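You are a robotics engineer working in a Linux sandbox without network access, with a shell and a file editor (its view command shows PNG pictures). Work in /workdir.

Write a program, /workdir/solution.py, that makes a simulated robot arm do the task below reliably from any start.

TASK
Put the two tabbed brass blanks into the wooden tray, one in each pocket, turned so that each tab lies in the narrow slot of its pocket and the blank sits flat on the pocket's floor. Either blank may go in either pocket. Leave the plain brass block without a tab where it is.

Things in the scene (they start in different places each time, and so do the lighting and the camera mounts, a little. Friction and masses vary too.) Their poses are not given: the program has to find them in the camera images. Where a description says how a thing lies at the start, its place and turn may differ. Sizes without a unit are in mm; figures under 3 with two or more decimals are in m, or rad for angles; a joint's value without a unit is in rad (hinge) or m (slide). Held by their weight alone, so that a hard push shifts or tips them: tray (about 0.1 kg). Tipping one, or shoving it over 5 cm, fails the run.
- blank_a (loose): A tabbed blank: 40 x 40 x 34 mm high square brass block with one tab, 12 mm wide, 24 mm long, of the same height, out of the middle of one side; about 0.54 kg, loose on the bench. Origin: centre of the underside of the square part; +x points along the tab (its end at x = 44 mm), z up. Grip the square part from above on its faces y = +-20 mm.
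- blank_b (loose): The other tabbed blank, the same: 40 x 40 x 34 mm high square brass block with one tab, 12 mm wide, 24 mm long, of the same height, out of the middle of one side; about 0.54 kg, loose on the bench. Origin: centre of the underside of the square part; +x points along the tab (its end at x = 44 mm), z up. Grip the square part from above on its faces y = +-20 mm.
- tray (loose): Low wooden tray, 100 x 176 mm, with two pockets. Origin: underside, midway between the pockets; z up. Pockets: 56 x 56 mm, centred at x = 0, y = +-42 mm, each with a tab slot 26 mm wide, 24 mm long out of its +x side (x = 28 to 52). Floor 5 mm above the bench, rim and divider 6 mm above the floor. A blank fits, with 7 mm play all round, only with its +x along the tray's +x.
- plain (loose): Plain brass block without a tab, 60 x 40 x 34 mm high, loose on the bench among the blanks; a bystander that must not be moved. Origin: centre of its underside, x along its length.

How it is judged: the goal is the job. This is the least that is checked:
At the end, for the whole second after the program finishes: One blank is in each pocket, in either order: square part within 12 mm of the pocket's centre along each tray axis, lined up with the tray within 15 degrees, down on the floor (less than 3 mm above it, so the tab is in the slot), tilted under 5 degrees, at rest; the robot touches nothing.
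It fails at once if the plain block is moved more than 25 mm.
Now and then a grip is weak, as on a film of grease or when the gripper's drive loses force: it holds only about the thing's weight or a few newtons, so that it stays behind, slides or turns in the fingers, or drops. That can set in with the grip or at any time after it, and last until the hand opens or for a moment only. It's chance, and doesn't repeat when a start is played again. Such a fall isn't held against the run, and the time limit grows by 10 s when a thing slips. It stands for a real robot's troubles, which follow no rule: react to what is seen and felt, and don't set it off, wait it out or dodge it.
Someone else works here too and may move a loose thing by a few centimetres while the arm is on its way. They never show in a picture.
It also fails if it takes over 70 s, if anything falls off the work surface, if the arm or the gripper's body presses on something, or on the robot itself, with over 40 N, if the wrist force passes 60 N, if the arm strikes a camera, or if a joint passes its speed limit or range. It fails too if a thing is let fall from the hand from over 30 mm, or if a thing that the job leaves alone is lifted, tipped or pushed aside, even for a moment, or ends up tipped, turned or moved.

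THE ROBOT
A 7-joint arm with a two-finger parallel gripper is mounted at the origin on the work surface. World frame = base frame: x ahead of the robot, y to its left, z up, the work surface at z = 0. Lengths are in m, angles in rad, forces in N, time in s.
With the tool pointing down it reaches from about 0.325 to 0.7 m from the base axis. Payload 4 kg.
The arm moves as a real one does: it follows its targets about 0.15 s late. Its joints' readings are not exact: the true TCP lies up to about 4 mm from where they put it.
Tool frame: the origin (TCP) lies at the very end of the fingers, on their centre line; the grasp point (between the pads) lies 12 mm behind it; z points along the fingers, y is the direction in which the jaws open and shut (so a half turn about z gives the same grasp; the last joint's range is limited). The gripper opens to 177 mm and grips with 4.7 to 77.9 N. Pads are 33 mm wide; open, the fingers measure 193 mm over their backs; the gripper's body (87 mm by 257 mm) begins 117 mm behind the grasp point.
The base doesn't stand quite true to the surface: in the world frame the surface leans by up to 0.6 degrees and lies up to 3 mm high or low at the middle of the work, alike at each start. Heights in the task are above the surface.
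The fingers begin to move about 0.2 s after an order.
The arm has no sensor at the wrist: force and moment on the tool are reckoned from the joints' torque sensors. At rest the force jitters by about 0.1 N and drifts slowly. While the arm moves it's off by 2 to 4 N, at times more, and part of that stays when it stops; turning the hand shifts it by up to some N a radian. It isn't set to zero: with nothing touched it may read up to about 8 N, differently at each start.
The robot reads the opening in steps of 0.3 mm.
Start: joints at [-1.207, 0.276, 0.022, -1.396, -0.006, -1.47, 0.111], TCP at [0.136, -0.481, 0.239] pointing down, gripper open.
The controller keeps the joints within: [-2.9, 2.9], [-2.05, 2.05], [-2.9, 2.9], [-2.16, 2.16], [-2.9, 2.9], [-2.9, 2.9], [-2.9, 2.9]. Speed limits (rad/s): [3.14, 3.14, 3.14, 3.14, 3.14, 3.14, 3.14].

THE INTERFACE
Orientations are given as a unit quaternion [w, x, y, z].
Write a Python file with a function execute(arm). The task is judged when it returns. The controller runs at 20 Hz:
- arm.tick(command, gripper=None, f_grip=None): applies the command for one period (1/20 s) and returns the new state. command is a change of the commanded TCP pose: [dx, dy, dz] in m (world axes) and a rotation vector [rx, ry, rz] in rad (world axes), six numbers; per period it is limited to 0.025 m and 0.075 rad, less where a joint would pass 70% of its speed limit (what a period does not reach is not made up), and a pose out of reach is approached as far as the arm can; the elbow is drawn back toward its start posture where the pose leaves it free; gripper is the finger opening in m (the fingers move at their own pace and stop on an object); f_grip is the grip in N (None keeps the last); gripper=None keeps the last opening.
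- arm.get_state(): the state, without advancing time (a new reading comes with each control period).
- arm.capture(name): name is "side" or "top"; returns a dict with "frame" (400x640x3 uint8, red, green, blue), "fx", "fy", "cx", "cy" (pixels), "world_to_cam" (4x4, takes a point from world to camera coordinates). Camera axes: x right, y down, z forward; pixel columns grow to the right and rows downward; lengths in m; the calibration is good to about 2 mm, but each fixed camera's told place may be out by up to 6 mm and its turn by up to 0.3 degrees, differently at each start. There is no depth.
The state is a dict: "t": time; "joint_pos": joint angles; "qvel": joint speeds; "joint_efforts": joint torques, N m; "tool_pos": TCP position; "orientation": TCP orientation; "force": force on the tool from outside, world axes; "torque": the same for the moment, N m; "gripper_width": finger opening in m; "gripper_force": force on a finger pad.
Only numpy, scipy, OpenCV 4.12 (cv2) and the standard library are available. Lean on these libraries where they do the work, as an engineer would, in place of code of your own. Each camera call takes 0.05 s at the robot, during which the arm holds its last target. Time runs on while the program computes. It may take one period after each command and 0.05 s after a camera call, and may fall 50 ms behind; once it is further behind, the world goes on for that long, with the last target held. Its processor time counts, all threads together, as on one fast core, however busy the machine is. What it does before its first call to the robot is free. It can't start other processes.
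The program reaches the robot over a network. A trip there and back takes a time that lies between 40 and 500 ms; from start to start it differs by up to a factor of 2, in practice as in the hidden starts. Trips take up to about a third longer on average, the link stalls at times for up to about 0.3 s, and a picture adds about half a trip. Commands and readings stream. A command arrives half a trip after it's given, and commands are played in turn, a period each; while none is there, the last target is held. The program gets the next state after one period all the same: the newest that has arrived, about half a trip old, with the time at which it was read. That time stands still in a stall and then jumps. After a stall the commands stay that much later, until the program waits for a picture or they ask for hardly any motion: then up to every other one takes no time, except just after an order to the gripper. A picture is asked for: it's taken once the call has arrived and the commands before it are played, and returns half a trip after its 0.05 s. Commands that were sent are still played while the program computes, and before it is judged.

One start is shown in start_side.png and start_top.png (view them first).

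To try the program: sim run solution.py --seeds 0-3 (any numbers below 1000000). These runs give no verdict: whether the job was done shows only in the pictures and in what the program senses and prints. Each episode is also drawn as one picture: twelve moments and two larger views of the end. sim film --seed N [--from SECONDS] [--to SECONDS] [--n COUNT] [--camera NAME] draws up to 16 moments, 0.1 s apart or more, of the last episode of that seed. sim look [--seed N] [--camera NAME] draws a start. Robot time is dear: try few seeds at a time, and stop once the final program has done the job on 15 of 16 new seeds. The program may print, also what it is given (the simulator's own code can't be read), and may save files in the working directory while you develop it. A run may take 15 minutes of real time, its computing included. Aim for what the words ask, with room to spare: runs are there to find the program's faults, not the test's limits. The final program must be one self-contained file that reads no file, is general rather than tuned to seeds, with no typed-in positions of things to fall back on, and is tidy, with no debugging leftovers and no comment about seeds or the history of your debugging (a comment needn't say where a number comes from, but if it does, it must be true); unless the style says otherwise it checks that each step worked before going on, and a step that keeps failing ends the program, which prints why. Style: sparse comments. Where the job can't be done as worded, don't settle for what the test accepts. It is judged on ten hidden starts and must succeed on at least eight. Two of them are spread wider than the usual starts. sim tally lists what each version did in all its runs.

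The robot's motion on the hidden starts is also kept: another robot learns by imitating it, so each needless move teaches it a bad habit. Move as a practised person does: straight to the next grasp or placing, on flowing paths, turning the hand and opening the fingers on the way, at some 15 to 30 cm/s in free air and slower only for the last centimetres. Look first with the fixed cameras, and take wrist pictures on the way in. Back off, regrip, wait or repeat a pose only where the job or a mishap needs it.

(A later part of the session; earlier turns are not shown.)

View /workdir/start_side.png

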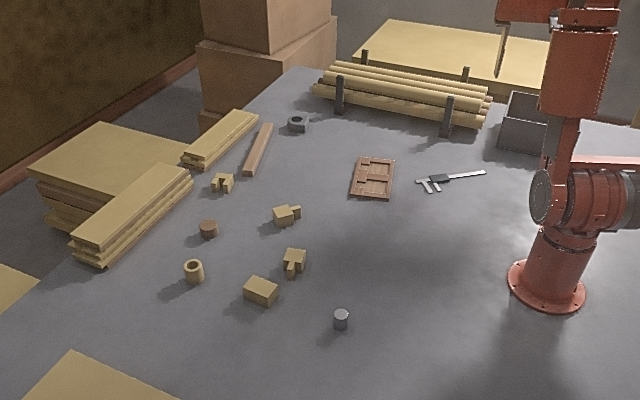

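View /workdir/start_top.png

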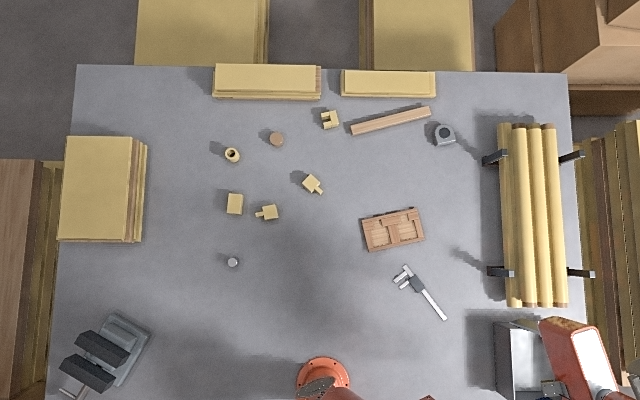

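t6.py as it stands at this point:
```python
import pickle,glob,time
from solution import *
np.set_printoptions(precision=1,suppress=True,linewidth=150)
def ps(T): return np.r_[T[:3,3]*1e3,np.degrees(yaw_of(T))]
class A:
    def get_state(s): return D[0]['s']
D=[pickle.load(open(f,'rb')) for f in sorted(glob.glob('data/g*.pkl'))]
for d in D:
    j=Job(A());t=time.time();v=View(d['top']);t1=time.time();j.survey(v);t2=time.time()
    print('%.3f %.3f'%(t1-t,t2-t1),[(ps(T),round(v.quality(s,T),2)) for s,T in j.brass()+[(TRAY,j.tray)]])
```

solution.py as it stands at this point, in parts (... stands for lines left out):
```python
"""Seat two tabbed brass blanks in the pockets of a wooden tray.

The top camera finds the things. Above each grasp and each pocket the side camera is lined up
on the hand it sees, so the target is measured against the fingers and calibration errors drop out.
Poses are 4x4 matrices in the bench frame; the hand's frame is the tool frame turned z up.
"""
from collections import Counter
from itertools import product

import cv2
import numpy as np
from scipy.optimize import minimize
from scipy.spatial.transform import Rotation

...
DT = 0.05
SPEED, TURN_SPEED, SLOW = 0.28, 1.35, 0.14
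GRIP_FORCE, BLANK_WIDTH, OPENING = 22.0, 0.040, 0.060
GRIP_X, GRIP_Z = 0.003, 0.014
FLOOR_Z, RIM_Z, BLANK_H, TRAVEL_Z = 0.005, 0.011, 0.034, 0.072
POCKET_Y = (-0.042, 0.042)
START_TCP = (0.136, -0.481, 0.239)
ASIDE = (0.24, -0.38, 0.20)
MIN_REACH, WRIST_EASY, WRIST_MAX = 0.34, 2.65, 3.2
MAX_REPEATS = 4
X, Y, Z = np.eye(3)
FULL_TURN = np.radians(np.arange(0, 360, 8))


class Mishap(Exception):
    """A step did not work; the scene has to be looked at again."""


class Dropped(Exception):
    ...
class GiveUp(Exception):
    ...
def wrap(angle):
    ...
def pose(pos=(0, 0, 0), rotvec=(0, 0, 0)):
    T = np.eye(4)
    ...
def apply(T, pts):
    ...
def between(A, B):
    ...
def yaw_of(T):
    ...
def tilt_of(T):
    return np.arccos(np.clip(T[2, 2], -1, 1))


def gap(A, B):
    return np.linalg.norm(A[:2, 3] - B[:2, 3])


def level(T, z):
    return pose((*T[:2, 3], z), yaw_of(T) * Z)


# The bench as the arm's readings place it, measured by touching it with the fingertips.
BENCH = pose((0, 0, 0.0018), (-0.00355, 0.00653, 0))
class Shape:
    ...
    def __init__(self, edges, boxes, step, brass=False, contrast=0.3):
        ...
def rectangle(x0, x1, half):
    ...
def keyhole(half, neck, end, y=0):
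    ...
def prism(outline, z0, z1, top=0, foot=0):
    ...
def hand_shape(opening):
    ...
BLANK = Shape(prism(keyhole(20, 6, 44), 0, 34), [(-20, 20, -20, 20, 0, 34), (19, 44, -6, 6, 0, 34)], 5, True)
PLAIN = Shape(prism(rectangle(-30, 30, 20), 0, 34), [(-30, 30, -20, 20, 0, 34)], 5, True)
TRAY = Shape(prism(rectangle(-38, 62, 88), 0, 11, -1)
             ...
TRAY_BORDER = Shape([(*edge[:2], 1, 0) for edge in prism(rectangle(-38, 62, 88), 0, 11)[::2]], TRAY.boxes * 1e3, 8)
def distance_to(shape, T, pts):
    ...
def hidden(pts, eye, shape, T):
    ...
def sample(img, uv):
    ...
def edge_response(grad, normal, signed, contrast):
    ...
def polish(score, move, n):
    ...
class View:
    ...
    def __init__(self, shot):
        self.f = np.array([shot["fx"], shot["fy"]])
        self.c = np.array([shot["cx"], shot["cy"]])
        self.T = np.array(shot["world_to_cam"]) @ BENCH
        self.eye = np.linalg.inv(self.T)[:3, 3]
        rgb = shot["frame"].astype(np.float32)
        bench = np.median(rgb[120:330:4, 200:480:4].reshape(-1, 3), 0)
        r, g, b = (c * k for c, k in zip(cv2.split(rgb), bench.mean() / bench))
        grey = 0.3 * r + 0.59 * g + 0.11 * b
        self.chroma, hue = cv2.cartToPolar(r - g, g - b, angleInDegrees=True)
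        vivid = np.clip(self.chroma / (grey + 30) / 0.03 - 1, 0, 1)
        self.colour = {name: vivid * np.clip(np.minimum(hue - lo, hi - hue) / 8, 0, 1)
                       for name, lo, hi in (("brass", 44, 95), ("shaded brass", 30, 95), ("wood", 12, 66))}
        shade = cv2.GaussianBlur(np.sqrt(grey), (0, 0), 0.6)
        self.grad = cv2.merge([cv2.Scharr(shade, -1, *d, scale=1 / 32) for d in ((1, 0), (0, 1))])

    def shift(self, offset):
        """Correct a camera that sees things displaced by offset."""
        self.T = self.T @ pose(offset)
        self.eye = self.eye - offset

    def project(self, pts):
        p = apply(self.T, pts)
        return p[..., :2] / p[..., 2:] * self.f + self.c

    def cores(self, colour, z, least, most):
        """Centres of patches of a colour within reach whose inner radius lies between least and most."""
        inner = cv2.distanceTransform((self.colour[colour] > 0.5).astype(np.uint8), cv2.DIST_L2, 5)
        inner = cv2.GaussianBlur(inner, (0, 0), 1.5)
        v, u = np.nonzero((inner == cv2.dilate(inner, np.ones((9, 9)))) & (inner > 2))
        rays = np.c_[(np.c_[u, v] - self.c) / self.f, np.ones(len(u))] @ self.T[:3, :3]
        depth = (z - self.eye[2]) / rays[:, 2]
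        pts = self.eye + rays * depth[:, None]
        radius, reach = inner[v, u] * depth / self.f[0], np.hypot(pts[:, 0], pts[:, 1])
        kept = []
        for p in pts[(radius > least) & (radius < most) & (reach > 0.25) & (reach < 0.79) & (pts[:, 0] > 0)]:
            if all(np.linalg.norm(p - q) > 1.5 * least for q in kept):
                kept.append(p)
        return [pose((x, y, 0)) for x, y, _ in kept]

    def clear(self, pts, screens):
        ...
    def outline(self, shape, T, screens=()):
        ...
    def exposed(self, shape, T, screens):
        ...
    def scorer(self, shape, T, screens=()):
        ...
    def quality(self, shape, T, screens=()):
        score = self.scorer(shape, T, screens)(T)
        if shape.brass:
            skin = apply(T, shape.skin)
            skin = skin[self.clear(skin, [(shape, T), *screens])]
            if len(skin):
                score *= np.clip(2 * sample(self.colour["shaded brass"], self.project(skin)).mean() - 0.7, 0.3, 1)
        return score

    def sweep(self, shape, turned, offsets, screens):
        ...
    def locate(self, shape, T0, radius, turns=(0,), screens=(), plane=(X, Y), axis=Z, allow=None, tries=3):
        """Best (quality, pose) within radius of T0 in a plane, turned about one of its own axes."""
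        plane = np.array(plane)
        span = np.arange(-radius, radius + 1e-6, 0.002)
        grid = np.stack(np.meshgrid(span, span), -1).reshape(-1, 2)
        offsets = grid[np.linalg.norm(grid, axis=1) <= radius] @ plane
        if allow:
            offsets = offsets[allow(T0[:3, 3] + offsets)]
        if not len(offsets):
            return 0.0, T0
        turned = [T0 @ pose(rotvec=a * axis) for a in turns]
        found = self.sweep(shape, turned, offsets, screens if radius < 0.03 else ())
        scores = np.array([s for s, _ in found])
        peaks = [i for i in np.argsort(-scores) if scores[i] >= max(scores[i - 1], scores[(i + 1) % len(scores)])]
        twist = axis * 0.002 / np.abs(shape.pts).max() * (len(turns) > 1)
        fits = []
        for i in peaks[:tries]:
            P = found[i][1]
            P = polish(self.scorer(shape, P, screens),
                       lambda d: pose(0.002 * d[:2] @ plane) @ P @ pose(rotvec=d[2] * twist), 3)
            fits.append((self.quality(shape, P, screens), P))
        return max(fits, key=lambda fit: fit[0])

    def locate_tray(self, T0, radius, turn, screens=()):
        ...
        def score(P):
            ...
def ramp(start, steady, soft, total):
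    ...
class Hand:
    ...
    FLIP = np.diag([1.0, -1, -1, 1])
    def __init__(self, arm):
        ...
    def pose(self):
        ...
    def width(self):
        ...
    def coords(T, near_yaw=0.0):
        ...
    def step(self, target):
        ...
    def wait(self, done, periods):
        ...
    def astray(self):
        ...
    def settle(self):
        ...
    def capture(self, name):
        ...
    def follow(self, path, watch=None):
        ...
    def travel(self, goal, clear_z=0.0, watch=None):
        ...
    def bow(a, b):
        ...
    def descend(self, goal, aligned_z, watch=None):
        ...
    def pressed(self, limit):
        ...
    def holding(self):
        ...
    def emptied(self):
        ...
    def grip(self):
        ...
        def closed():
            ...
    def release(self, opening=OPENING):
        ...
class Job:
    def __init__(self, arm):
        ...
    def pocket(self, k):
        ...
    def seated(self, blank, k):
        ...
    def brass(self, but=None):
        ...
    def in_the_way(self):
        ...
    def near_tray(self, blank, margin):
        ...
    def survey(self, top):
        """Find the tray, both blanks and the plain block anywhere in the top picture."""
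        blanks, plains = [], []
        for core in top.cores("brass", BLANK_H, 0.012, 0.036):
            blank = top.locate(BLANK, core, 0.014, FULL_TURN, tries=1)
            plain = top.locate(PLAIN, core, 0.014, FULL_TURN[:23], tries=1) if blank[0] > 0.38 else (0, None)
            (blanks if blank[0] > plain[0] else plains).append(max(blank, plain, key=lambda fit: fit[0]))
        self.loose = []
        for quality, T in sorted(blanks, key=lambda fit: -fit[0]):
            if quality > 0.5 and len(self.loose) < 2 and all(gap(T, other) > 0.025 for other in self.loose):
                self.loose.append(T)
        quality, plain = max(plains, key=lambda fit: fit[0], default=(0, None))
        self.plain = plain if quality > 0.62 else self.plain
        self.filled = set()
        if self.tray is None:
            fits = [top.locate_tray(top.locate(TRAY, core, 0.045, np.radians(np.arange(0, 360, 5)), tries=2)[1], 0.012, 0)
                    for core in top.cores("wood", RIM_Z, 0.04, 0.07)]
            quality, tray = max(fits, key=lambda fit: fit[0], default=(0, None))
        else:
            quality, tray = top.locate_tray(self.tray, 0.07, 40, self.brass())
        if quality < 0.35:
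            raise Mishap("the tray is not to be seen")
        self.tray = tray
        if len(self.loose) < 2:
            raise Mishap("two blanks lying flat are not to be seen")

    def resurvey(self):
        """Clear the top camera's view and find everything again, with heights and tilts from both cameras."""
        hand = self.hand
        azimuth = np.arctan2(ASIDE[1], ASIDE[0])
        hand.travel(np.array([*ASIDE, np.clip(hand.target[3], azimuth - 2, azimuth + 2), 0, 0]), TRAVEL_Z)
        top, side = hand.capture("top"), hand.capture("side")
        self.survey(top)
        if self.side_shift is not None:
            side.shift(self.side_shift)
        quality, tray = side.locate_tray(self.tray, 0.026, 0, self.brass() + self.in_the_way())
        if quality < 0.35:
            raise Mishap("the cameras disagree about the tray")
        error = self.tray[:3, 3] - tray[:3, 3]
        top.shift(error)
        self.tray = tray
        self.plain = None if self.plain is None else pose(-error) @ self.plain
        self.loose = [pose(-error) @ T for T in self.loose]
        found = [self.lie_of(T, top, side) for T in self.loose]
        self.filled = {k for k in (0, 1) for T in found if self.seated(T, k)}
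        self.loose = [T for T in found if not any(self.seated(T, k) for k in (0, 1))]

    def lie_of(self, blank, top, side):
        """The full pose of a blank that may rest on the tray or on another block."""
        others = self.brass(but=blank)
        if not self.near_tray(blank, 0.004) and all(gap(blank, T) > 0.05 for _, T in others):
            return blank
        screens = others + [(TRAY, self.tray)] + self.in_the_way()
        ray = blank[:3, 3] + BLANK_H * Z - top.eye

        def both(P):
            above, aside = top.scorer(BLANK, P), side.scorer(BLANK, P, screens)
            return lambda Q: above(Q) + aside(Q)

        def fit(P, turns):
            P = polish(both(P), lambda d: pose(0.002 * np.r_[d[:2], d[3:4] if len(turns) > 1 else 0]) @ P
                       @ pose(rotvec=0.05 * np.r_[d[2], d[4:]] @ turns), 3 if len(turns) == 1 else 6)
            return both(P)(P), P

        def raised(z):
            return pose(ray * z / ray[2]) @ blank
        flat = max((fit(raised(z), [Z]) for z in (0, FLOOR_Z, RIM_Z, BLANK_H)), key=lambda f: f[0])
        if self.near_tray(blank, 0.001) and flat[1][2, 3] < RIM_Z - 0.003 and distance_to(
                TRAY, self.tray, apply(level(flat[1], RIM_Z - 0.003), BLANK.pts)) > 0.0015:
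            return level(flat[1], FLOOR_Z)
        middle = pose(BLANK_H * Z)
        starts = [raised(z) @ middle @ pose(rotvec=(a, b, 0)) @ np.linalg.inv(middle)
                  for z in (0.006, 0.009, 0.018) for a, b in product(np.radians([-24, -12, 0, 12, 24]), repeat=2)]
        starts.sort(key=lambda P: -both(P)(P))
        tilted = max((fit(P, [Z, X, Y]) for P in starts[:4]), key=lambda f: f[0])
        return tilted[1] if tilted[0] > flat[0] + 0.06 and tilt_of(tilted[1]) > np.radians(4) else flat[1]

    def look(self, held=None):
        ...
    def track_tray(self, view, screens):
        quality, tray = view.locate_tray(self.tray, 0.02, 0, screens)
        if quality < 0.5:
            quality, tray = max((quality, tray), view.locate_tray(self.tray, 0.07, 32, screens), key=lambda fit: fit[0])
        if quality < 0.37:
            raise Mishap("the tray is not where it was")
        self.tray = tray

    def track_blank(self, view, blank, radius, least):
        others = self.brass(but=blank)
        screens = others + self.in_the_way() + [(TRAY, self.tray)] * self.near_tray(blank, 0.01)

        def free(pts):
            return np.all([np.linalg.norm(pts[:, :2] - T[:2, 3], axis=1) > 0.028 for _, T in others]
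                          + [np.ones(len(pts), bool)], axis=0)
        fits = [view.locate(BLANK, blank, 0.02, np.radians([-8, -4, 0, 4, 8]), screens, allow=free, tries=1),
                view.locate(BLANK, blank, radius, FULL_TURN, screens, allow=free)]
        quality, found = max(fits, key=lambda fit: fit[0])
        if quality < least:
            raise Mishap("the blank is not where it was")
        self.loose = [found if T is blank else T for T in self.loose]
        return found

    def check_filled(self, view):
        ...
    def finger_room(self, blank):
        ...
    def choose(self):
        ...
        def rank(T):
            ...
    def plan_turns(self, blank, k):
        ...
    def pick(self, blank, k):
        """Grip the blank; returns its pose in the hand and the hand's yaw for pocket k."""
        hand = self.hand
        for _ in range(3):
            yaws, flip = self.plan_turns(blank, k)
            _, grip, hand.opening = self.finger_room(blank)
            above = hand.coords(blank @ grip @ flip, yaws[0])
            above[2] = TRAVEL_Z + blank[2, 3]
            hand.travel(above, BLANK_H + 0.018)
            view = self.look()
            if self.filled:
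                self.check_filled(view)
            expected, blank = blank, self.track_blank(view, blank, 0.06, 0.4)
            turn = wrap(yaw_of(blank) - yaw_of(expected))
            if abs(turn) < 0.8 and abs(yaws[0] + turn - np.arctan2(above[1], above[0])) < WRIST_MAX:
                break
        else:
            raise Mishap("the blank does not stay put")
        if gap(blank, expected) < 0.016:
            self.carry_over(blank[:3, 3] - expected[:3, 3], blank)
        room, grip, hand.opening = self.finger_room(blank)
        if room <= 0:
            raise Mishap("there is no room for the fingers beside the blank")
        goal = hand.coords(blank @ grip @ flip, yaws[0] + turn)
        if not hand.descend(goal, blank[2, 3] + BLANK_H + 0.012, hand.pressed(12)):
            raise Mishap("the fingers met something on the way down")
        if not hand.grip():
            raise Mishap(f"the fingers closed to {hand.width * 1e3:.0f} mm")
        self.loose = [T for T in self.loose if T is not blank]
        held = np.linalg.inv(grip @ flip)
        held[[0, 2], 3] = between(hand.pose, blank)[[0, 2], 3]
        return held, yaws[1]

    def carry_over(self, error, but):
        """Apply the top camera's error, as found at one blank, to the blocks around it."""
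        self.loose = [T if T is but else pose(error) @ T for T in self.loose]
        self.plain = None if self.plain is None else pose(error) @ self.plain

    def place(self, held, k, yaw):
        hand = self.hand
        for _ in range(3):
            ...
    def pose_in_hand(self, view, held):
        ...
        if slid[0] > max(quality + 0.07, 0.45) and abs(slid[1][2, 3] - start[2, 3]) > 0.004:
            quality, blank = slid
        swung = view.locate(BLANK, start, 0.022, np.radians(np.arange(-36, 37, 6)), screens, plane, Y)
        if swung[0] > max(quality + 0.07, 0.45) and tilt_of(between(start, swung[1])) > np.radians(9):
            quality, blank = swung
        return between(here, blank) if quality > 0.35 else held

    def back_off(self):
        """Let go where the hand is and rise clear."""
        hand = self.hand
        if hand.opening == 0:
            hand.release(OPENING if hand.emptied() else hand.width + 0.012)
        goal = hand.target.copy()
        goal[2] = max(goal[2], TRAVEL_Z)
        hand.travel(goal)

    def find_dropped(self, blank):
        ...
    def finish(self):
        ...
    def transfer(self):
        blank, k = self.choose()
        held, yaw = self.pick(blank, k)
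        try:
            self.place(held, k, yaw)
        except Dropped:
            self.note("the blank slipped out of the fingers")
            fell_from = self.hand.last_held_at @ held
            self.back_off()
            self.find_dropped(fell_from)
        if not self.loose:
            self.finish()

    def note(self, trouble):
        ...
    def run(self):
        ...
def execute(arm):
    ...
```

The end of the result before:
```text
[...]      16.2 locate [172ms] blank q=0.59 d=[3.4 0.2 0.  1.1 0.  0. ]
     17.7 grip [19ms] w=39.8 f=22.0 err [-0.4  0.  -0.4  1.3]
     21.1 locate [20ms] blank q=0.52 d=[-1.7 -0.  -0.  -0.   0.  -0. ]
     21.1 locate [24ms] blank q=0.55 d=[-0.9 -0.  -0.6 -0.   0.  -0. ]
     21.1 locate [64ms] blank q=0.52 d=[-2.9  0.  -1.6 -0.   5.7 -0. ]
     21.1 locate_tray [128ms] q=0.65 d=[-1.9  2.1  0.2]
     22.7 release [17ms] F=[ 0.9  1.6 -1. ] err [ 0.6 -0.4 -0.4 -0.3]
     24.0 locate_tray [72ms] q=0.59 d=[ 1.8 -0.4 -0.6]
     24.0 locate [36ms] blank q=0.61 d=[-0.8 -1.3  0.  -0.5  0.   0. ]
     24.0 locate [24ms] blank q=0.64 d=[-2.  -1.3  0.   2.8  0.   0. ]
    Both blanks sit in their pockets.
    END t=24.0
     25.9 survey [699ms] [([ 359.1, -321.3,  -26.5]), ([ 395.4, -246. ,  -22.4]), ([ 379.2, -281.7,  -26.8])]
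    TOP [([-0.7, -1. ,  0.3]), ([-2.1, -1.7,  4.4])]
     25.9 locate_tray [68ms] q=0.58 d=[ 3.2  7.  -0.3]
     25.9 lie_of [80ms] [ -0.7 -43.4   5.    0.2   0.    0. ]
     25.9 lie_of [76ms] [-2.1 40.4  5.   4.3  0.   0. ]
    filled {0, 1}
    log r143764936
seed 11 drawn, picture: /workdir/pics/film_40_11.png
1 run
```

```bash
cd /workdir; python3 - <<'E'
s=open('solution.py').read()
def rep(a,b):
    global s
    assert s.count(a)==1,a
    s=s.replace(a,b)
a=s.index('        self.chroma, hue');b=s.index('        shade = ')
s=s[:a]+'''        self.chroma, self.hue = cv2.cartToPolar(r - g, g - b, angleInDegrees=True)
        self.vivid = np.clip(self.chroma / (grey + 30) / 0.03 - 1, 0, 1)
        self.brassy = self.tint(SHADED_BRASS_HUE)
'''+s[b:]
rep('''    def shift(self''','''    def tint(self, least_hue):
        """How clearly each pixel has a warm colour, no redder than least_hue."""
        return self.vivid * np.clip(np.minimum(self.hue - least_hue, 90 - self.hue) / 8 + 0.5, 0, 1)

    def shift(self''')
rep('self.colour["shaded brass"]','self.brassy')
rep('def cores(self, colour,','def cores(self, least_hue,');rep('self.colour[colour] > 0.5','self.tint(least_hue) > 0.5')
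rep('top.cores("wood",','top.cores(WOOD_HUE,')
rep('MAX_REPEATS = 4\n','MAX_REPEATS = 4\nWOOD_HUE, SHADED_BRASS_HUE, BRASS_HUES = 10, 34, (48, 58, 38)\n')
a=s.index('        blanks, plains = [], []');b=s.index('        quality, plain = max(')
s=s[:a]+'''        blanks, plains = [], []
        for hue in BRASS_HUES:
            for core in top.cores(hue, BLANK_H, 0.012, 0.036):
                blank = top.locate(BLANK, core, 0.014, FULL_TURN, tries=1)
                plain = top.locate(PLAIN, core, 0.014, FULL_TURN[:23], tries=1) if blank[0] > 0.38 else (0, None)
                (blanks if blank[0] > plain[0] else plains).append(best([blank, plain]))
            kept = []
            for quality, T in sorted(blanks, key=lambda fit: -fit[0]):
                if quality > 0.5 and all(gap(T, other) > 0.025 for _, other in kept):
                    kept.append((quality, T))
            if len(kept) > 1 and kept[1][0] > 0.58:
                break
        self.loose = [T for _, T in kept[:2]]
'''+s[b:]
rep('''def level(T, z):''','''def best(fits):
    """The best of some (quality, pose) pairs."""
    return max(fits, key=lambda fit: fit[0], default=(0.0, None))


def level(T, z):''')
rep('max(plains, key=lambda fit: fit[0], default=(0, None))','best(plains)')
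rep('max(fits, key=lambda fit: fit[0], default=(0, None))','best(fits)')
rep('        return max(fits, key=lambda fit: fit[0])\n','        return best(fits)\n')
rep('max((quality, tray), view.locate_tray(self.tray, 0.07, 32, screens), key=lambda fit: fit[0])','best([(quality, tray), view.locate_tray(self.tray, 0.07, 32, screens)])')
rep('max((fit(raised(z), [Z]) for z in (0, FLOOR_Z, RIM_Z, BLANK_H)), key=lambda f: f[0])','best(fit(raised(z), [Z]) for z in (0, FLOOR_Z, RIM_Z, BLANK_H))')
rep('max((fit(P, [Z, X, Y]) for P in starts[:4]), key=lambda f: f[0])','best(fit(P, [Z, X, Y]) for P in starts[:4])')
a=s.index('        fits = [view.locate(BLANK, blank, 0.02,');b=s.index('        if quality < least')
s=s[:a]+'''        quality, found = view.locate(BLANK, blank, 0.02, np.radians([-8, -4, 0, 4, 8]), screens, allow=free, tries=1)
        if quality < 0.56:
            quality, found = best([(quality, found), view.locate(BLANK, blank, radius, FULL_TURN, screens, allow=free)])
'''+s[b:]
rep('''            self.carry_over(blank[:3, 3] - expected[:3, 3], blank)
''','''            self.correct(blank[:3, 3] - expected[:3, 3], but=blank)
        for neighbour in [T for T in self.loose if T is not blank and gap(T, blank) < 0.13]:
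            with suppress(Mishap):
                self.track_blank(view, neighbour, 0.05, 0.52)
''')
rep('''    def carry_over(self, error, but):
        """Apply the top camera's error, as found at one blank, to the blocks around it."""
''','''    def correct(self, error, but=None):
        """Pass the top camera's error, as found at one thing, on to the blocks."""
''')
rep('''        self.plain = None if self.plain is None else pose(-error) @ self.plain
        self.loose = [pose(-error) @ T for T in self.loose]
''','''        self.correct(-error)
''')
rep('from itertools','from contextlib import suppress\nfrom itertools')
rep('''        held, yaw = self.pick(blank, k)
        try:''','''        held, yaw = self.pick(blank, k)
        source = self.hand.target.copy()
        try:''')
rep('''            self.find_dropped(fell_from)
''','''            self.find_dropped(fell_from)
        except Mishap:
            self.put_back(source)
            raise
''')
rep('''    def back_off(self):''','''    def put_back(self, source):
        hand = self.hand
        hand.travel(np.r_[source[:2], source[2] + TRAVEL_Z - GRIP_Z, source[3:]], GRIP_Z + BLANK_H + 0.006)
        hand.descend(source, source[2] + BLANK_H, hand.pressed(15))

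    def back_off(self):''')
open('solution.py','w').write(s)
E
OMP_NUM_THREADS=1 python3 t6.py | sed 's/array//g;s/np.float64//g' | cut -c1-220; cat solution.py | sed -n '1,800p' > /tmp/a.txt; awk 'length>120' solution.py; sed -n '340,830p' solution.py
```

```text
0.040 1.917 [(([534.9, 128.4,   0. , 119.5]), (0.76)), (([392.4, 373.3,   0. , -66.3]), (0.72)), (([632.1, 119.1,   0. ,  14.8]), (0.75)), (([443. , -73.2,   0. ,  26.3]), (0.33))]
0.023 0.940 [(([ 529.3,  210.7,    0. , -118.4]), (0.73)), (([428.3, 198.8,   0. , 172.1]), (0.72)), (([681.2, 364.2,   0. ,  92.8]), (0.68)), (([ 499.2, -307.1,    0. ,  -28. ]), (0.35))]
0.011 1.454 [(([503.3, 169.7,   0. , -13.8]), (0.74)), (([ 647.9,   56.4,    0. , -178.1]), (0.7)), (([404.8,  96.5,   0. ,  -0.7]), (0.76)), (([ 406.9, -308. ,    0. ,    5.7]), (0.3))]
0.010 2.088 [(([659.3,  83.4,   0. ,  27.5]), (0.76)), (([625.5, 238.1,   0. , 177. ]), (0.71)), (([479.7,  71.1,   0. ,  45.4]), (0.83)), (([ 525.4, -157.3,    0. ,  -23.3]), (0.36))]
0.009 1.170 [(([437.1, 123. ,   0. , 130. ]), (0.75)), (([ 614.3,  289.2,    0. , -118.9]), (0.67)), (([645.6, 105. ,   0. , 155.2]), (0.74)), (([ 506.6, -230.4,    0. ,  -24.2]), (0.33))]
0.024 1.183 [(([415.5, 186.5,   0. ,  74.8]), (0.8)), (([485.8, 216. ,   0. , 105.8]), (0.77)), (([506.1, 299.8,   0. , 145.4]), (0.72)), (([ 629.6, -201.2,    0. ,  -12.1]), (0.23))]
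0.011 1.734 [(([ 445.1,  268.6,    0. , -123.5]), (0.72)), (([618.2, -48.2,   0. ,  43.8]), (0.7)), (([505.4, 121. ,   0. , 139.7]), (0.75)), (([ 464.6, -138.2,    0. ,   -7. ]), (0.33))]
0.008 1.072 [(([ 594.4,  225.9,    0. , -168.7]), (0.69)), (([660.2, 148.3,   0. , -64.6]), (0.66)), (([416.9, 143. ,   0. ,  33. ]), (0.79)), (([ 427.6, -191.7,    0. ,  -15.4]), (0.33))]
0.012 0.957 [(([485.7,  49.3,   0. ,  69.5]), (0.79)), (([680. , 130.8,   0. ,  92.2]), (0.72)), (([526.4, 288.3,   0. , 118.8]), (0.73)), (([ 496.8, -166.6,    0. ,   15.4]), (0.27))]
0.007 1.212 [(([548.4,  82.9,   0. ,   2.5]), (0.75)), (([519. , 296.6,   0. , -37.9]), (0.68)), (([464.3, 103.9,   0. ,   9.4]), (0.79)), (([ 532.9, -253. ,    0. ,   16.5]), (0.27))]
0.013 0.648 [(([ 514. ,   68. ,    0. , -100.4]), (0.74)), (([606.3, 269.6,   0. , 159.6]), (0.67)), (([431.3,  62.6,   0. ,   2.2]), (0.77)), (([ 683.4, -158.6,    0. ,  -20.2]), (0.3))]
0.009 0.793 [(([452.1,  60.8,   0. ,  70. ]), (0.78)), (([630.1, 230.8,   0. , -24.1]), (0.63)), (([651.5,  69.5,   0. , 128.6]), (0.71)), (([ 379.1, -281.5,    0. ,  -26.7]), (0.36))]
        delay = max(0, np.argmax((1 - over) * steady < 0.1) + 2 - np.argmax(start[2] + change[2] * down <= max(aligned_z, goal[2] + 1e-4)))
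            fits = [top.locate_tray(top.locate(TRAY, core, 0.045, np.radians(np.arange(0, 360, 5)), tries=2)[1], 0.012, 0)
            return edges(P) + 0.5 * (inside - outside) / (inside + outside + 2)
        fits = [polish(score, lambda d: T0 @ pose(hop + np.r_[0.002 * d[:2], 0], 0.02 * d[2] * Z), 3)
                for hop in (0 * X, 0.005 * X, -0.005 * X)]
        tray = max(fits, key=score)
        return score(tray), tray


def ramp(start, steady, soft, total):
    """Progress from 0 to 1 per period, from period start on. Changes of speed take soft periods
    and taper off, so that the arm does not swing past its goal."""
    s = np.linspace(0, 1, soft + 2)[1:-1]
    rate = np.convolve(np.ones(max(1, int(np.ceil(steady)))), s * (1 - s) ** 2)
    return np.interp(np.arange(total) - start, np.arange(-1, len(rate)), np.r_[0, rate.cumsum() / rate.sum()])


class Hand:
    """The arm's motion. Its target is kept as x, y, z, yaw (unwrapped), pitch, roll."""

    FLIP = np.diag([1.0, -1, -1, 1])

    def __init__(self, arm):
        self.arm = arm
        self.state = arm.get_state()
        self.opening = self.last_held_at = None
        self.target = self.coords(self.pose)
        self.target[:3] = apply(np.linalg.inv(BENCH), np.array(START_TCP))
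        self.target[4:] = self.coords(between(BENCH, pose(rotvec=self.target[3] * Z)))[4:]

    @property
    def pose(self):
        turn = Rotation.from_quat(self.state["orientation"], scalar_first=True)
        return between(BENCH, pose(self.state["tool_pos"], turn.as_rotvec())) @ self.FLIP

    @property
    def width(self):
        return self.state["gripper_width"]

    @staticmethod
    def coords(T, near_yaw=0.0):
        yaw, pitch, roll = Rotation.from_matrix(T[:3, :3]).as_euler("ZYX")
        return np.array([*T[:3, 3], near_yaw + wrap(yaw - near_yaw), pitch, roll])

    def step(self, target):
        turn = Rotation.from_euler("ZYX", target[3:]) * Rotation.from_euler("ZYX", self.target[3:]).inv()
        change = np.array([target[:3] - self.target[:3], turn.as_rotvec()]) @ BENCH[:3, :3].T
        self.state = self.arm.tick(change.ravel(), self.opening, GRIP_FORCE)
        self.target = target.copy()
        if self.holding():
            self.last_held_at = self.pose

    def wait(self, done, periods):
        for _ in range(periods):
            if done():
                return True
            self.step(self.target)
        return done()

    def astray(self):
        """Whether the arm is still moving, or has fallen short of its target."""
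        off = np.abs(self.coords(self.pose, self.target[3]) - self.target)
        return off[:3].max() > 0.005 or off[3] > 0.03

    def settle(self):
        """Wait for the arm to arrive; if it stays short, take its actual pose as the target."""
        if not self.wait(lambda: not self.astray(), 14):
            self.target = self.coords(self.pose, self.target[3])
        self.follow([self.target] * 3)

    def capture(self, name):
        shot = self.arm.capture(name)
        self.state = self.arm.get_state()
        return View(shot)

    def follow(self, path, watch=None):
        """Play a path; brake along it and return False as soon as watch() holds."""
        for i, target in enumerate(path):
            self.step(target)
            if watch and watch():
                ticks = np.arange(len(path))
                for at in i + np.cumsum([0.75, 0.5, 0.25]):
                    self.step(np.array([np.interp(at, ticks, column) for column in path.T]))
                return False
        return True

    def travel(self, goal, clear_z=0.0, watch=None):
        """Rise to the goal's height and, once above clear_z, sweep across to it while turning."""
        start, change = self.target, goal - self.target
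        rise = max(change[2], 0)
        across = change - np.r_[rise * Z, 0, 0, 0]
        bow = self.bow(start[:2], goal[:2])
        length = np.linalg.norm(across[:3]) + np.linalg.norm(bow)
        steady = max(length / SPEED, np.linalg.norm(change[3:]) / TURN_SPEED) / DT
        up = ramp(0, rise / (0.7 * SPEED) / DT, 8, 300)
        over = ramp(np.argmax(start[2] + rise * up >= min(clear_z, start[2] + 0.9 * rise)),
                    steady, int(np.clip(2 * steady, 8, 18)), 300)
        path = start + np.outer(over, across)
        path[:, 2] += rise * up
        path[:, :2] += np.outer(4 * over * (1 - over), bow)
        return self.follow(path[:np.argmax(np.minimum(up, over) > 1 - 1e-9) + 1], watch)

    @staticmethod
    def bow(a, b):
        """The least outward bulge that keeps the way from a to b clear of the base."""
        s = np.linspace(0, 1, 21)[:, None]
        out = (a + b) / np.linalg.norm(a + b)
        least = min(MIN_REACH, np.linalg.norm(a), np.linalg.norm(b)) - 1e-4
        for size in np.arange(0, 0.3, 0.01):
            if np.linalg.norm(a + s * (b - a) + 4 * s * (1 - s) * size * out, axis=1).min() >= least:
                break
        return size * out

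    def descend(self, goal, aligned_z, watch=None):
        """Go down to the goal, lined up with it by aligned_z and slowing for the last centimetre."""
        start, change = self.target, goal - self.target
        steady = max(np.linalg.norm(change[:2]) / SLOW, np.linalg.norm(change[3:]) / TURN_SPEED) / DT
        over = ramp(0, steady, 10, 200)
        fast = ramp(0, max(-change[2] - 0.008, 0) / SLOW / DT, 6, 200)
        n = np.argmax(fast > 1 - 1e-9)
        share = np.clip(0.008 / max(-change[2], 1e-6), 0, 1)
        down = (1 - share) * fast + share * ramp(max(n - 4, 0), 6, 4, 200)
        delay = max(0, np.argmax((1 - over) * steady < 0.1) + 2 - np.argmax(start[2] + change[2] * down <= max(aligned_z, goal[2] + 1e-4)))
        down = np.r_[np.zeros(delay), down][:200]
        path = start + np.outer(over, change)
        path[:, 2] = start[2] + change[2] * down
        return self.follow(path[:np.argmax(np.minimum(down, over) > 1 - 1e-9) + 1], watch)

    def pressed(self, limit):
        """A watch for an upward push on the tool, against what it feels now."""
        calm = self.state["force"][2]
        return lambda: self.state["force"][2] - calm > limit

    def holding(self):
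        return abs(self.width - BLANK_WIDTH) < 0.004

    def emptied(self):
        return self.width < BLANK_WIDTH - 0.006

    def grip(self):
        self.opening = 0.0
        widths = []

        def closed():
            widths.append((self.state["t"], self.width))
            steady = [w for t, w in widths if t > self.state["t"] - 0.08]
            return self.width < 0.03 or (self.state["gripper_force"] > 3 and np.ptp(steady) < 5e-4
                                         and self.state["t"] > widths[0][0] + 0.3)
        self.wait(closed, 30)
        return self.holding()

    def release(self, opening=OPENING):
        self.opening = opening
        if not self.wait(lambda: self.width > min(opening - 0.002, BLANK_WIDTH + 0.005), 40):
            raise GiveUp("the fingers do not open")


class Job:
    def __init__(self, arm):
        self.hand = Hand(arm)
        self.tray = self.plain = None
        self.loose = []
        self.filled = set()
        self.side_shift = None
        self.troubles = Counter()

    def pocket(self, k):
        return self.tray @ pose((0, POCKET_Y[k], FLOOR_Z))

    def seated(self, blank, k):
        off = between(self.pocket(k), blank)
        return (np.abs(off[:2, 3]).max() < 0.009 and abs(yaw_of(off)) < np.radians(13)
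                and off[2, 3] < 0.003 and tilt_of(off) < np.radians(5))

    def brass(self, but=None):
        things = [(BLANK, T) for T in self.loose if T is not but] + [(BLANK, self.pocket(k)) for k in self.filled]
        return things + ([] if self.plain is None else [(PLAIN, self.plain)])

    def in_the_way(self):
        return [(hand_shape(self.hand.width), self.hand.pose)]

    def near_tray(self, blank, margin):
        return bool(distance_to(TRAY, self.tray, apply(level(blank, 0), BLANK.pts)) < margin)

    def survey(self, top):
        """Find the tray, both blanks and the plain block anywhere in the top picture."""
        blanks, plains = [], []
        for hue in BRASS_HUES:
            for core in top.cores(hue, BLANK_H, 0.012, 0.036):
                blank = top.locate(BLANK, core, 0.014, FULL_TURN, tries=1)
                plain = top.locate(PLAIN, core, 0.014, FULL_TURN[:23], tries=1) if blank[0] > 0.38 else (0, None)
                (blanks if blank[0] > plain[0] else plains).append(best([blank, plain]))
            kept = []
            for quality, T in sorted(blanks, key=lambda fit: -fit[0]):
                if quality > 0.5 and all(gap(T, other) > 0.025 for _, other in kept):
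                    kept.append((quality, T))
            if len(kept) > 1 and kept[1][0] > 0.58:
                break
        self.loose = [T for _, T in kept[:2]]
        quality, plain = best(plains)
        self.plain = plain if quality > 0.62 else self.plain
        self.filled = set()
        if self.tray is None:
            fits = [top.locate_tray(top.locate(TRAY, core, 0.045, np.radians(np.arange(0, 360, 5)), tries=2)[1], 0.012, 0)
                    for core in top.cores(WOOD_HUE, RIM_Z, 0.04, 0.07)]
            quality, tray = best(fits)
        else:
            quality, tray = top.locate_tray(self.tray, 0.07, 40, self.brass())
        if quality < 0.35:
            raise Mishap("the tray is not to be seen")
        self.tray = tray
        if len(self.loose) < 2:
            raise Mishap("two blanks lying flat are not to be seen")

    def resurvey(self):
        """Clear the top camera's view and find everything again, with heights and tilts from both cameras."""
        hand = self.hand
        azimuth = np.arctan2(ASIDE[1], ASIDE[0])
        hand.travel(np.array([*ASIDE, np.clip(hand.target[3], azimuth - 2, azimuth + 2), 0, 0]), TRAVEL_Z)
        top, side = hand.capture("top"), hand.capture("side")
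        self.survey(top)
        if self.side_shift is not None:
            side.shift(self.side_shift)
        quality, tray = side.locate_tray(self.tray, 0.026, 0, self.brass() + self.in_the_way())
        if quality < 0.35:
            raise Mishap("the cameras disagree about the tray")
        error = self.tray[:3, 3] - tray[:3, 3]
        top.shift(error)
        self.tray = tray
        self.correct(-error)
        found = [self.lie_of(T, top, side) for T in self.loose]
        self.filled = {k for k in (0, 1) for T in found if self.seated(T, k)}
        self.loose = [T for T in found if not any(self.seated(T, k) for k in (0, 1))]

    def lie_of(self, blank, top, side):
        """The full pose of a blank that may rest on the tray or on another block."""
        others = self.brass(but=blank)
        if not self.near_tray(blank, 0.004) and all(gap(blank, T) > 0.05 for _, T in others):
            return blank
        screens = others + [(TRAY, self.tray)] + self.in_the_way()
        ray = blank[:3, 3] + BLANK_H * Z - top.eye

        def both(P):
            above, aside = top.scorer(BLANK, P), side.scorer(BLANK, P, screens)
            return lambda Q: above(Q) + aside(Q)

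        def fit(P, turns):
            P = polish(both(P), lambda d: pose(0.002 * np.r_[d[:2], d[3:4] if len(turns) > 1 else 0]) @ P
                       @ pose(rotvec=0.05 * np.r_[d[2], d[4:]] @ turns), 3 if len(turns) == 1 else 6)
            return both(P)(P), P

        def raised(z):
            return pose(ray * z / ray[2]) @ blank
        flat = best(fit(raised(z), [Z]) for z in (0, FLOOR_Z, RIM_Z, BLANK_H))
        if self.near_tray(blank, 0.001) and flat[1][2, 3] < RIM_Z - 0.003 and distance_to(
                TRAY, self.tray, apply(level(flat[1], RIM_Z - 0.003), BLANK.pts)) > 0.0015:
            return level(flat[1], FLOOR_Z)
        middle = pose(BLANK_H * Z)
        starts = [raised(z) @ middle @ pose(rotvec=(a, b, 0)) @ np.linalg.inv(middle)
                  for z in (0.006, 0.009, 0.018) for a, b in product(np.radians([-24, -12, 0, 12, 24]), repeat=2)]
        starts.sort(key=lambda P: -both(P)(P))
        tilted = best(fit(P, [Z, X, Y]) for P in starts[:4])
        return tilted[1] if tilted[0] > flat[0] + 0.06 and tilt_of(tilted[1]) > np.radians(4) else flat[1]

    def look(self, held=None):
        """A side picture, with the camera lined up on the hand."""
        hand = self.hand
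        hand.follow([hand.target] * 2)
        view = hand.capture("side")
        if hand.astray():
            hand.settle()
            view = hand.capture("side")
        here = hand.pose
        screens = [] if held is None else [(BLANK, here @ held)]
        quality, seen = view.locate(hand_shape(hand.width), here, 0.02, screens=screens, plane=view.T[:2, :3])
        if quality > 0.4:
            self.side_shift = seen[:3, 3] - here[:3, 3]
        elif self.side_shift is None:
            raise Mishap("the hand is not to be seen")
        view.shift(self.side_shift)
        return view

    def track_tray(self, view, screens):
        quality, tray = view.locate_tray(self.tray, 0.02, 0, screens)
        if quality < 0.5:
            quality, tray = best([(quality, tray), view.locate_tray(self.tray, 0.07, 32, screens)])
        if quality < 0.37:
            raise Mishap("the tray is not where it was")
        self.tray = tray

    def track_blank(self, view, blank, radius, least):
        others = self.brass(but=blank)
        screens = others + self.in_the_way() + [(TRAY, self.tray)] * self.near_tray(blank, 0.01)

        def free(pts):
            return np.all([np.linalg.norm(pts[:, :2] - T[:2, 3], axis=1) > 0.028 for _, T in others]
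                          + [np.ones(len(pts), bool)], axis=0)
        quality, found = view.locate(BLANK, blank, 0.02, np.radians([-8, -4, 0, 4, 8]), screens, allow=free, tries=1)
        if quality < 0.56:
            quality, found = best([(quality, found), view.locate(BLANK, blank, radius, FULL_TURN, screens, allow=free)])
        if quality < least:
            raise Mishap("the blank is not where it was")
        self.loose = [found if T is blank else T for T in self.loose]
        return found

    def check_filled(self, view):
        """Raise unless every placed blank that can be seen sits in its pocket; True if all could be seen."""
        screens = self.in_the_way()
        showing = [k for k in self.filled if view.exposed(BLANK, self.pocket(k), screens) > 0.6]
        if not showing or view.exposed(TRAY, self.tray, screens) < 0.6:
            return False
        self.track_tray(view, screens + self.brass())
        for k in showing:
            around = screens + [(TRAY, self.tray)] + [(BLANK, self.pocket(j)) for j in self.filled - {k}]
            quality, blank = view.locate(BLANK, self.pocket(k), 0.016, np.radians(np.arange(-20, 21, 5)), around)
            if quality < 0.42 or not self.seated(blank, k):
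                raise Mishap("a blank does not sit in its pocket")
        return len(showing) == len(self.filled)

    def finger_room(self, blank):
        """(room, grip pose on the blank, opening): the nearest to the usual grip that clears the neighbours."""
        others = self.brass(but=blank)
        options = []
        for x, opening in product((GRIP_X, -0.004, 0.011), (OPENING, 0.054, 0.048)):
            backs = np.array([(x + u, s * (opening / 2 + v), z) for u in np.linspace(-0.0165, 0.0165, 7)
                              for s in (-1, 1) for v in (0, 0.008) for z in (GRIP_Z, 0.03)])
            room = min([distance_to(shape, T, apply(blank, backs)) for shape, T in others] + [0.004])
            options.append((room, pose((x, 0, GRIP_Z)), opening))
        return max(options, key=lambda option: option[0])

    def choose(self):
        """The next blank, one lying on the tray or else the nearest, and the far pocket while it is free."""
        def rank(T):
            return (self.finger_room(T)[0] < 0.002, not self.near_tray(T, 0.002), gap(T, self.hand.pose))
        blank = min(self.loose, key=rank)
        rest = [T for T in self.loose if T is not blank]
        free = [k for k in (0, 1) if k not in self.filled
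                and all(distance_to(BLANK, T, apply(self.pocket(k), BLANK.pts)) > 0.008 for T in rest)]
        if not free:
            raise GiveUp("no pocket is free")
        return blank, min(free, key=lambda k: self.pocket(k)[1, 3])

    def plan_turns(self, blank, k):
        """Hand yaws at the grasp and at the pocket that need the least turning within the wrist's range."""
        pocket = self.pocket(k)
        azimuth = np.array([np.arctan2(T[1, 3], T[0, 3]) for T in (blank, pocket)])
        best = None
        for i, j in product(range(-3, 4), repeat=2):
            yaws = np.array([yaw_of(blank) + i * np.pi, yaw_of(pocket) + j * np.pi])
            wrist = np.abs(azimuth - yaws)
            if (i - j) % 2 == 0 and wrist.max() <= WRIST_MAX:
                cost = (0.7 * abs(yaws[0] - self.hand.target[3]) + abs(yaws[1] - yaws[0])
                        + 20 * np.maximum(wrist - WRIST_EASY, 0).sum())
                if best is None or cost < best[0]:
                    best = cost, yaws, pose(rotvec=i % 2 * np.pi * Z)
        return best[1:]

    def pick(self, blank, k):
        """Grip the blank; returns its pose in the hand and the hand's yaw for pocket k."""
        hand = self.hand
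        for _ in range(3):
            yaws, flip = self.plan_turns(blank, k)
            _, grip, hand.opening = self.finger_room(blank)
            above = hand.coords(blank @ grip @ flip, yaws[0])
            above[2] = TRAVEL_Z + blank[2, 3]
            hand.travel(above, BLANK_H + 0.018)
            view = self.look()
            if self.filled:
                self.check_filled(view)
            expected, blank = blank, self.track_blank(view, blank, 0.06, 0.4)
            turn = wrap(yaw_of(blank) - yaw_of(expected))
            if abs(turn) < 0.8 and abs(yaws[0] + turn - np.arctan2(above[1], above[0])) < WRIST_MAX:
                break
        else:
            raise Mishap("the blank does not stay put")
        if gap(blank, expected) < 0.016:
            self.correct(blank[:3, 3] - expected[:3, 3], but=blank)
        for neighbour in [T for T in self.loose if T is not blank and gap(T, blank) < 0.13]:
            with suppress(Mishap):
                self.track_blank(view, neighbour, 0.05, 0.52)
        room, grip, hand.opening = self.finger_room(blank)
        if room <= 0:
            raise Mishap("there is no room for the fingers beside the blank")
        goal = hand.coords(blank @ grip @ flip, yaws[0] + turn)
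        if not hand.descend(goal, blank[2, 3] + BLANK_H + 0.012, hand.pressed(12)):
            raise Mishap("the fingers met something on the way down")
        if not hand.grip():
            raise Mishap(f"the fingers closed to {hand.width * 1e3:.0f} mm")
        self.loose = [T for T in self.loose if T is not blank]
        held = np.linalg.inv(grip @ flip)
        held[[0, 2], 3] = between(hand.pose, blank)[[0, 2], 3]
        return held, yaws[1]

    def correct(self, error, but=None):
        """Pass the top camera's error, as found at one thing, on to the blocks."""
        self.loose = [T if T is but else pose(error) @ T for T in self.loose]
        self.plain = None if self.plain is None else pose(error) @ self.plain

    def place(self, held, k, yaw):
        hand = self.hand
        for _ in range(3):
            above = hand.coords(self.pocket(k) @ np.linalg.inv(held), yaw)
            above[2] = max(TRAVEL_Z, hand.target[2] + 0.04)
            if hand.travel(above, GRIP_Z + BLANK_H + 0.006, hand.emptied):
                view = self.look(held)
            if hand.emptied():
                raise Dropped
            held = self.pose_in_hand(view, held)
            self.track_tray(view, self.in_the_way() + self.brass() + [(BLANK, hand.pose @ held)])
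            goal = hand.coords(pose(0.0008 * Z) @ self.pocket(k) @ np.linalg.inv(held), yaw)
            pressed = hand.pressed(15)
            stopped = lambda: hand.emptied() or pressed()
            down = hand.descend(goal, goal[2] + BLANK_H + 0.008, stopped) and not hand.wait(stopped, 2)
            if hand.emptied():
                raise Dropped
            if down:
                hand.release()
                self.filled.add(k)
                return
            self.note("the blank touched down early")
        raise Mishap("the blank does not go into its pocket")

    def pose_in_hand(self, view, held):
        """Where the blank is between the pads, which fix all but its slide and swing."""
        here = self.hand.pose
        screens = self.in_the_way()
        start, plane = here @ held, (here[:3, 0], here[:3, 2])
        quality, blank = view.locate(BLANK, start, 0.008, screens=screens, plane=(plane[0], 0 * Z))
        slid = view.locate(BLANK, start, 0.022, screens=screens, plane=plane)
        if slid[0] > max(quality + 0.07, 0.45) and abs(slid[1][2, 3] - start[2, 3]) > 0.004:
            quality, blank = slid
        swung = view.locate(BLANK, start, 0.022, np.radians(np.arange(-36, 37, 6)), screens, plane, Y)
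        if swung[0] > max(quality + 0.07, 0.45) and tilt_of(between(start, swung[1])) > np.radians(9):
            quality, blank = swung
        return between(here, blank) if quality > 0.35 else held

    def put_back(self, source):
        hand = self.hand
        hand.travel(np.r_[source[:2], source[2] + TRAVEL_Z - GRIP_Z, source[3:]], GRIP_Z + BLANK_H + 0.006)
        hand.descend(source, source[2] + BLANK_H, hand.pressed(15))

    def back_off(self):
        """Let go where the hand is and rise clear."""
        hand = self.hand
        if hand.opening == 0:
            hand.release(OPENING if hand.emptied() else hand.width + 0.012)
        goal = hand.target.copy()
        goal[2] = max(goal[2], TRAVEL_Z)
        hand.travel(goal)

    def find_dropped(self, blank):
        """Look for a fallen blank from where the hand is; this is enough if it lies free on the bench."""
        blank = level(blank, 0)
        self.loose.append(blank)
        self.hand.settle()
        blank = self.track_blank(self.look(), blank, 0.1, 0.52)
        if self.near_tray(blank, 0.012):
            raise Mishap("the blank fell at the tray")

    def finish(self):
        hand = self.hand
        goal = hand.target.copy()
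        goal[:2] *= 1 - min(0.06, max(np.linalg.norm(goal[:2]) - MIN_REACH, 0)) / np.linalg.norm(goal[:2])
        goal[2] = 0.14
        hand.travel(goal, TRAVEL_Z - 0.015)
        if not self.check_filled(self.look()):
            raise Mishap("the hand hides the tray")

    def transfer(self):
        blank, k = self.choose()
        held, yaw = self.pick(blank, k)
        source = self.hand.target.copy()
        try:
            self.place(held, k, yaw)
        except Dropped:
            self.note("the blank slipped out of the fingers")
            fell_from = self.hand.last_held_at @ held
            self.back_off()
            self.find_dropped(fell_from)
        except Mishap:
            self.put_back(source)
            raise
        if not self.loose:
            self.finish()

    def note(self, trouble):
        self.troubles[trouble] += 1
        if self.troubles[trouble] >= MAX_REPEATS:
            raise GiveUp(f"{trouble}, {MAX_REPEATS} times")
        print(f"Trying again: {trouble}.")

    def run(self):
        while True:
```

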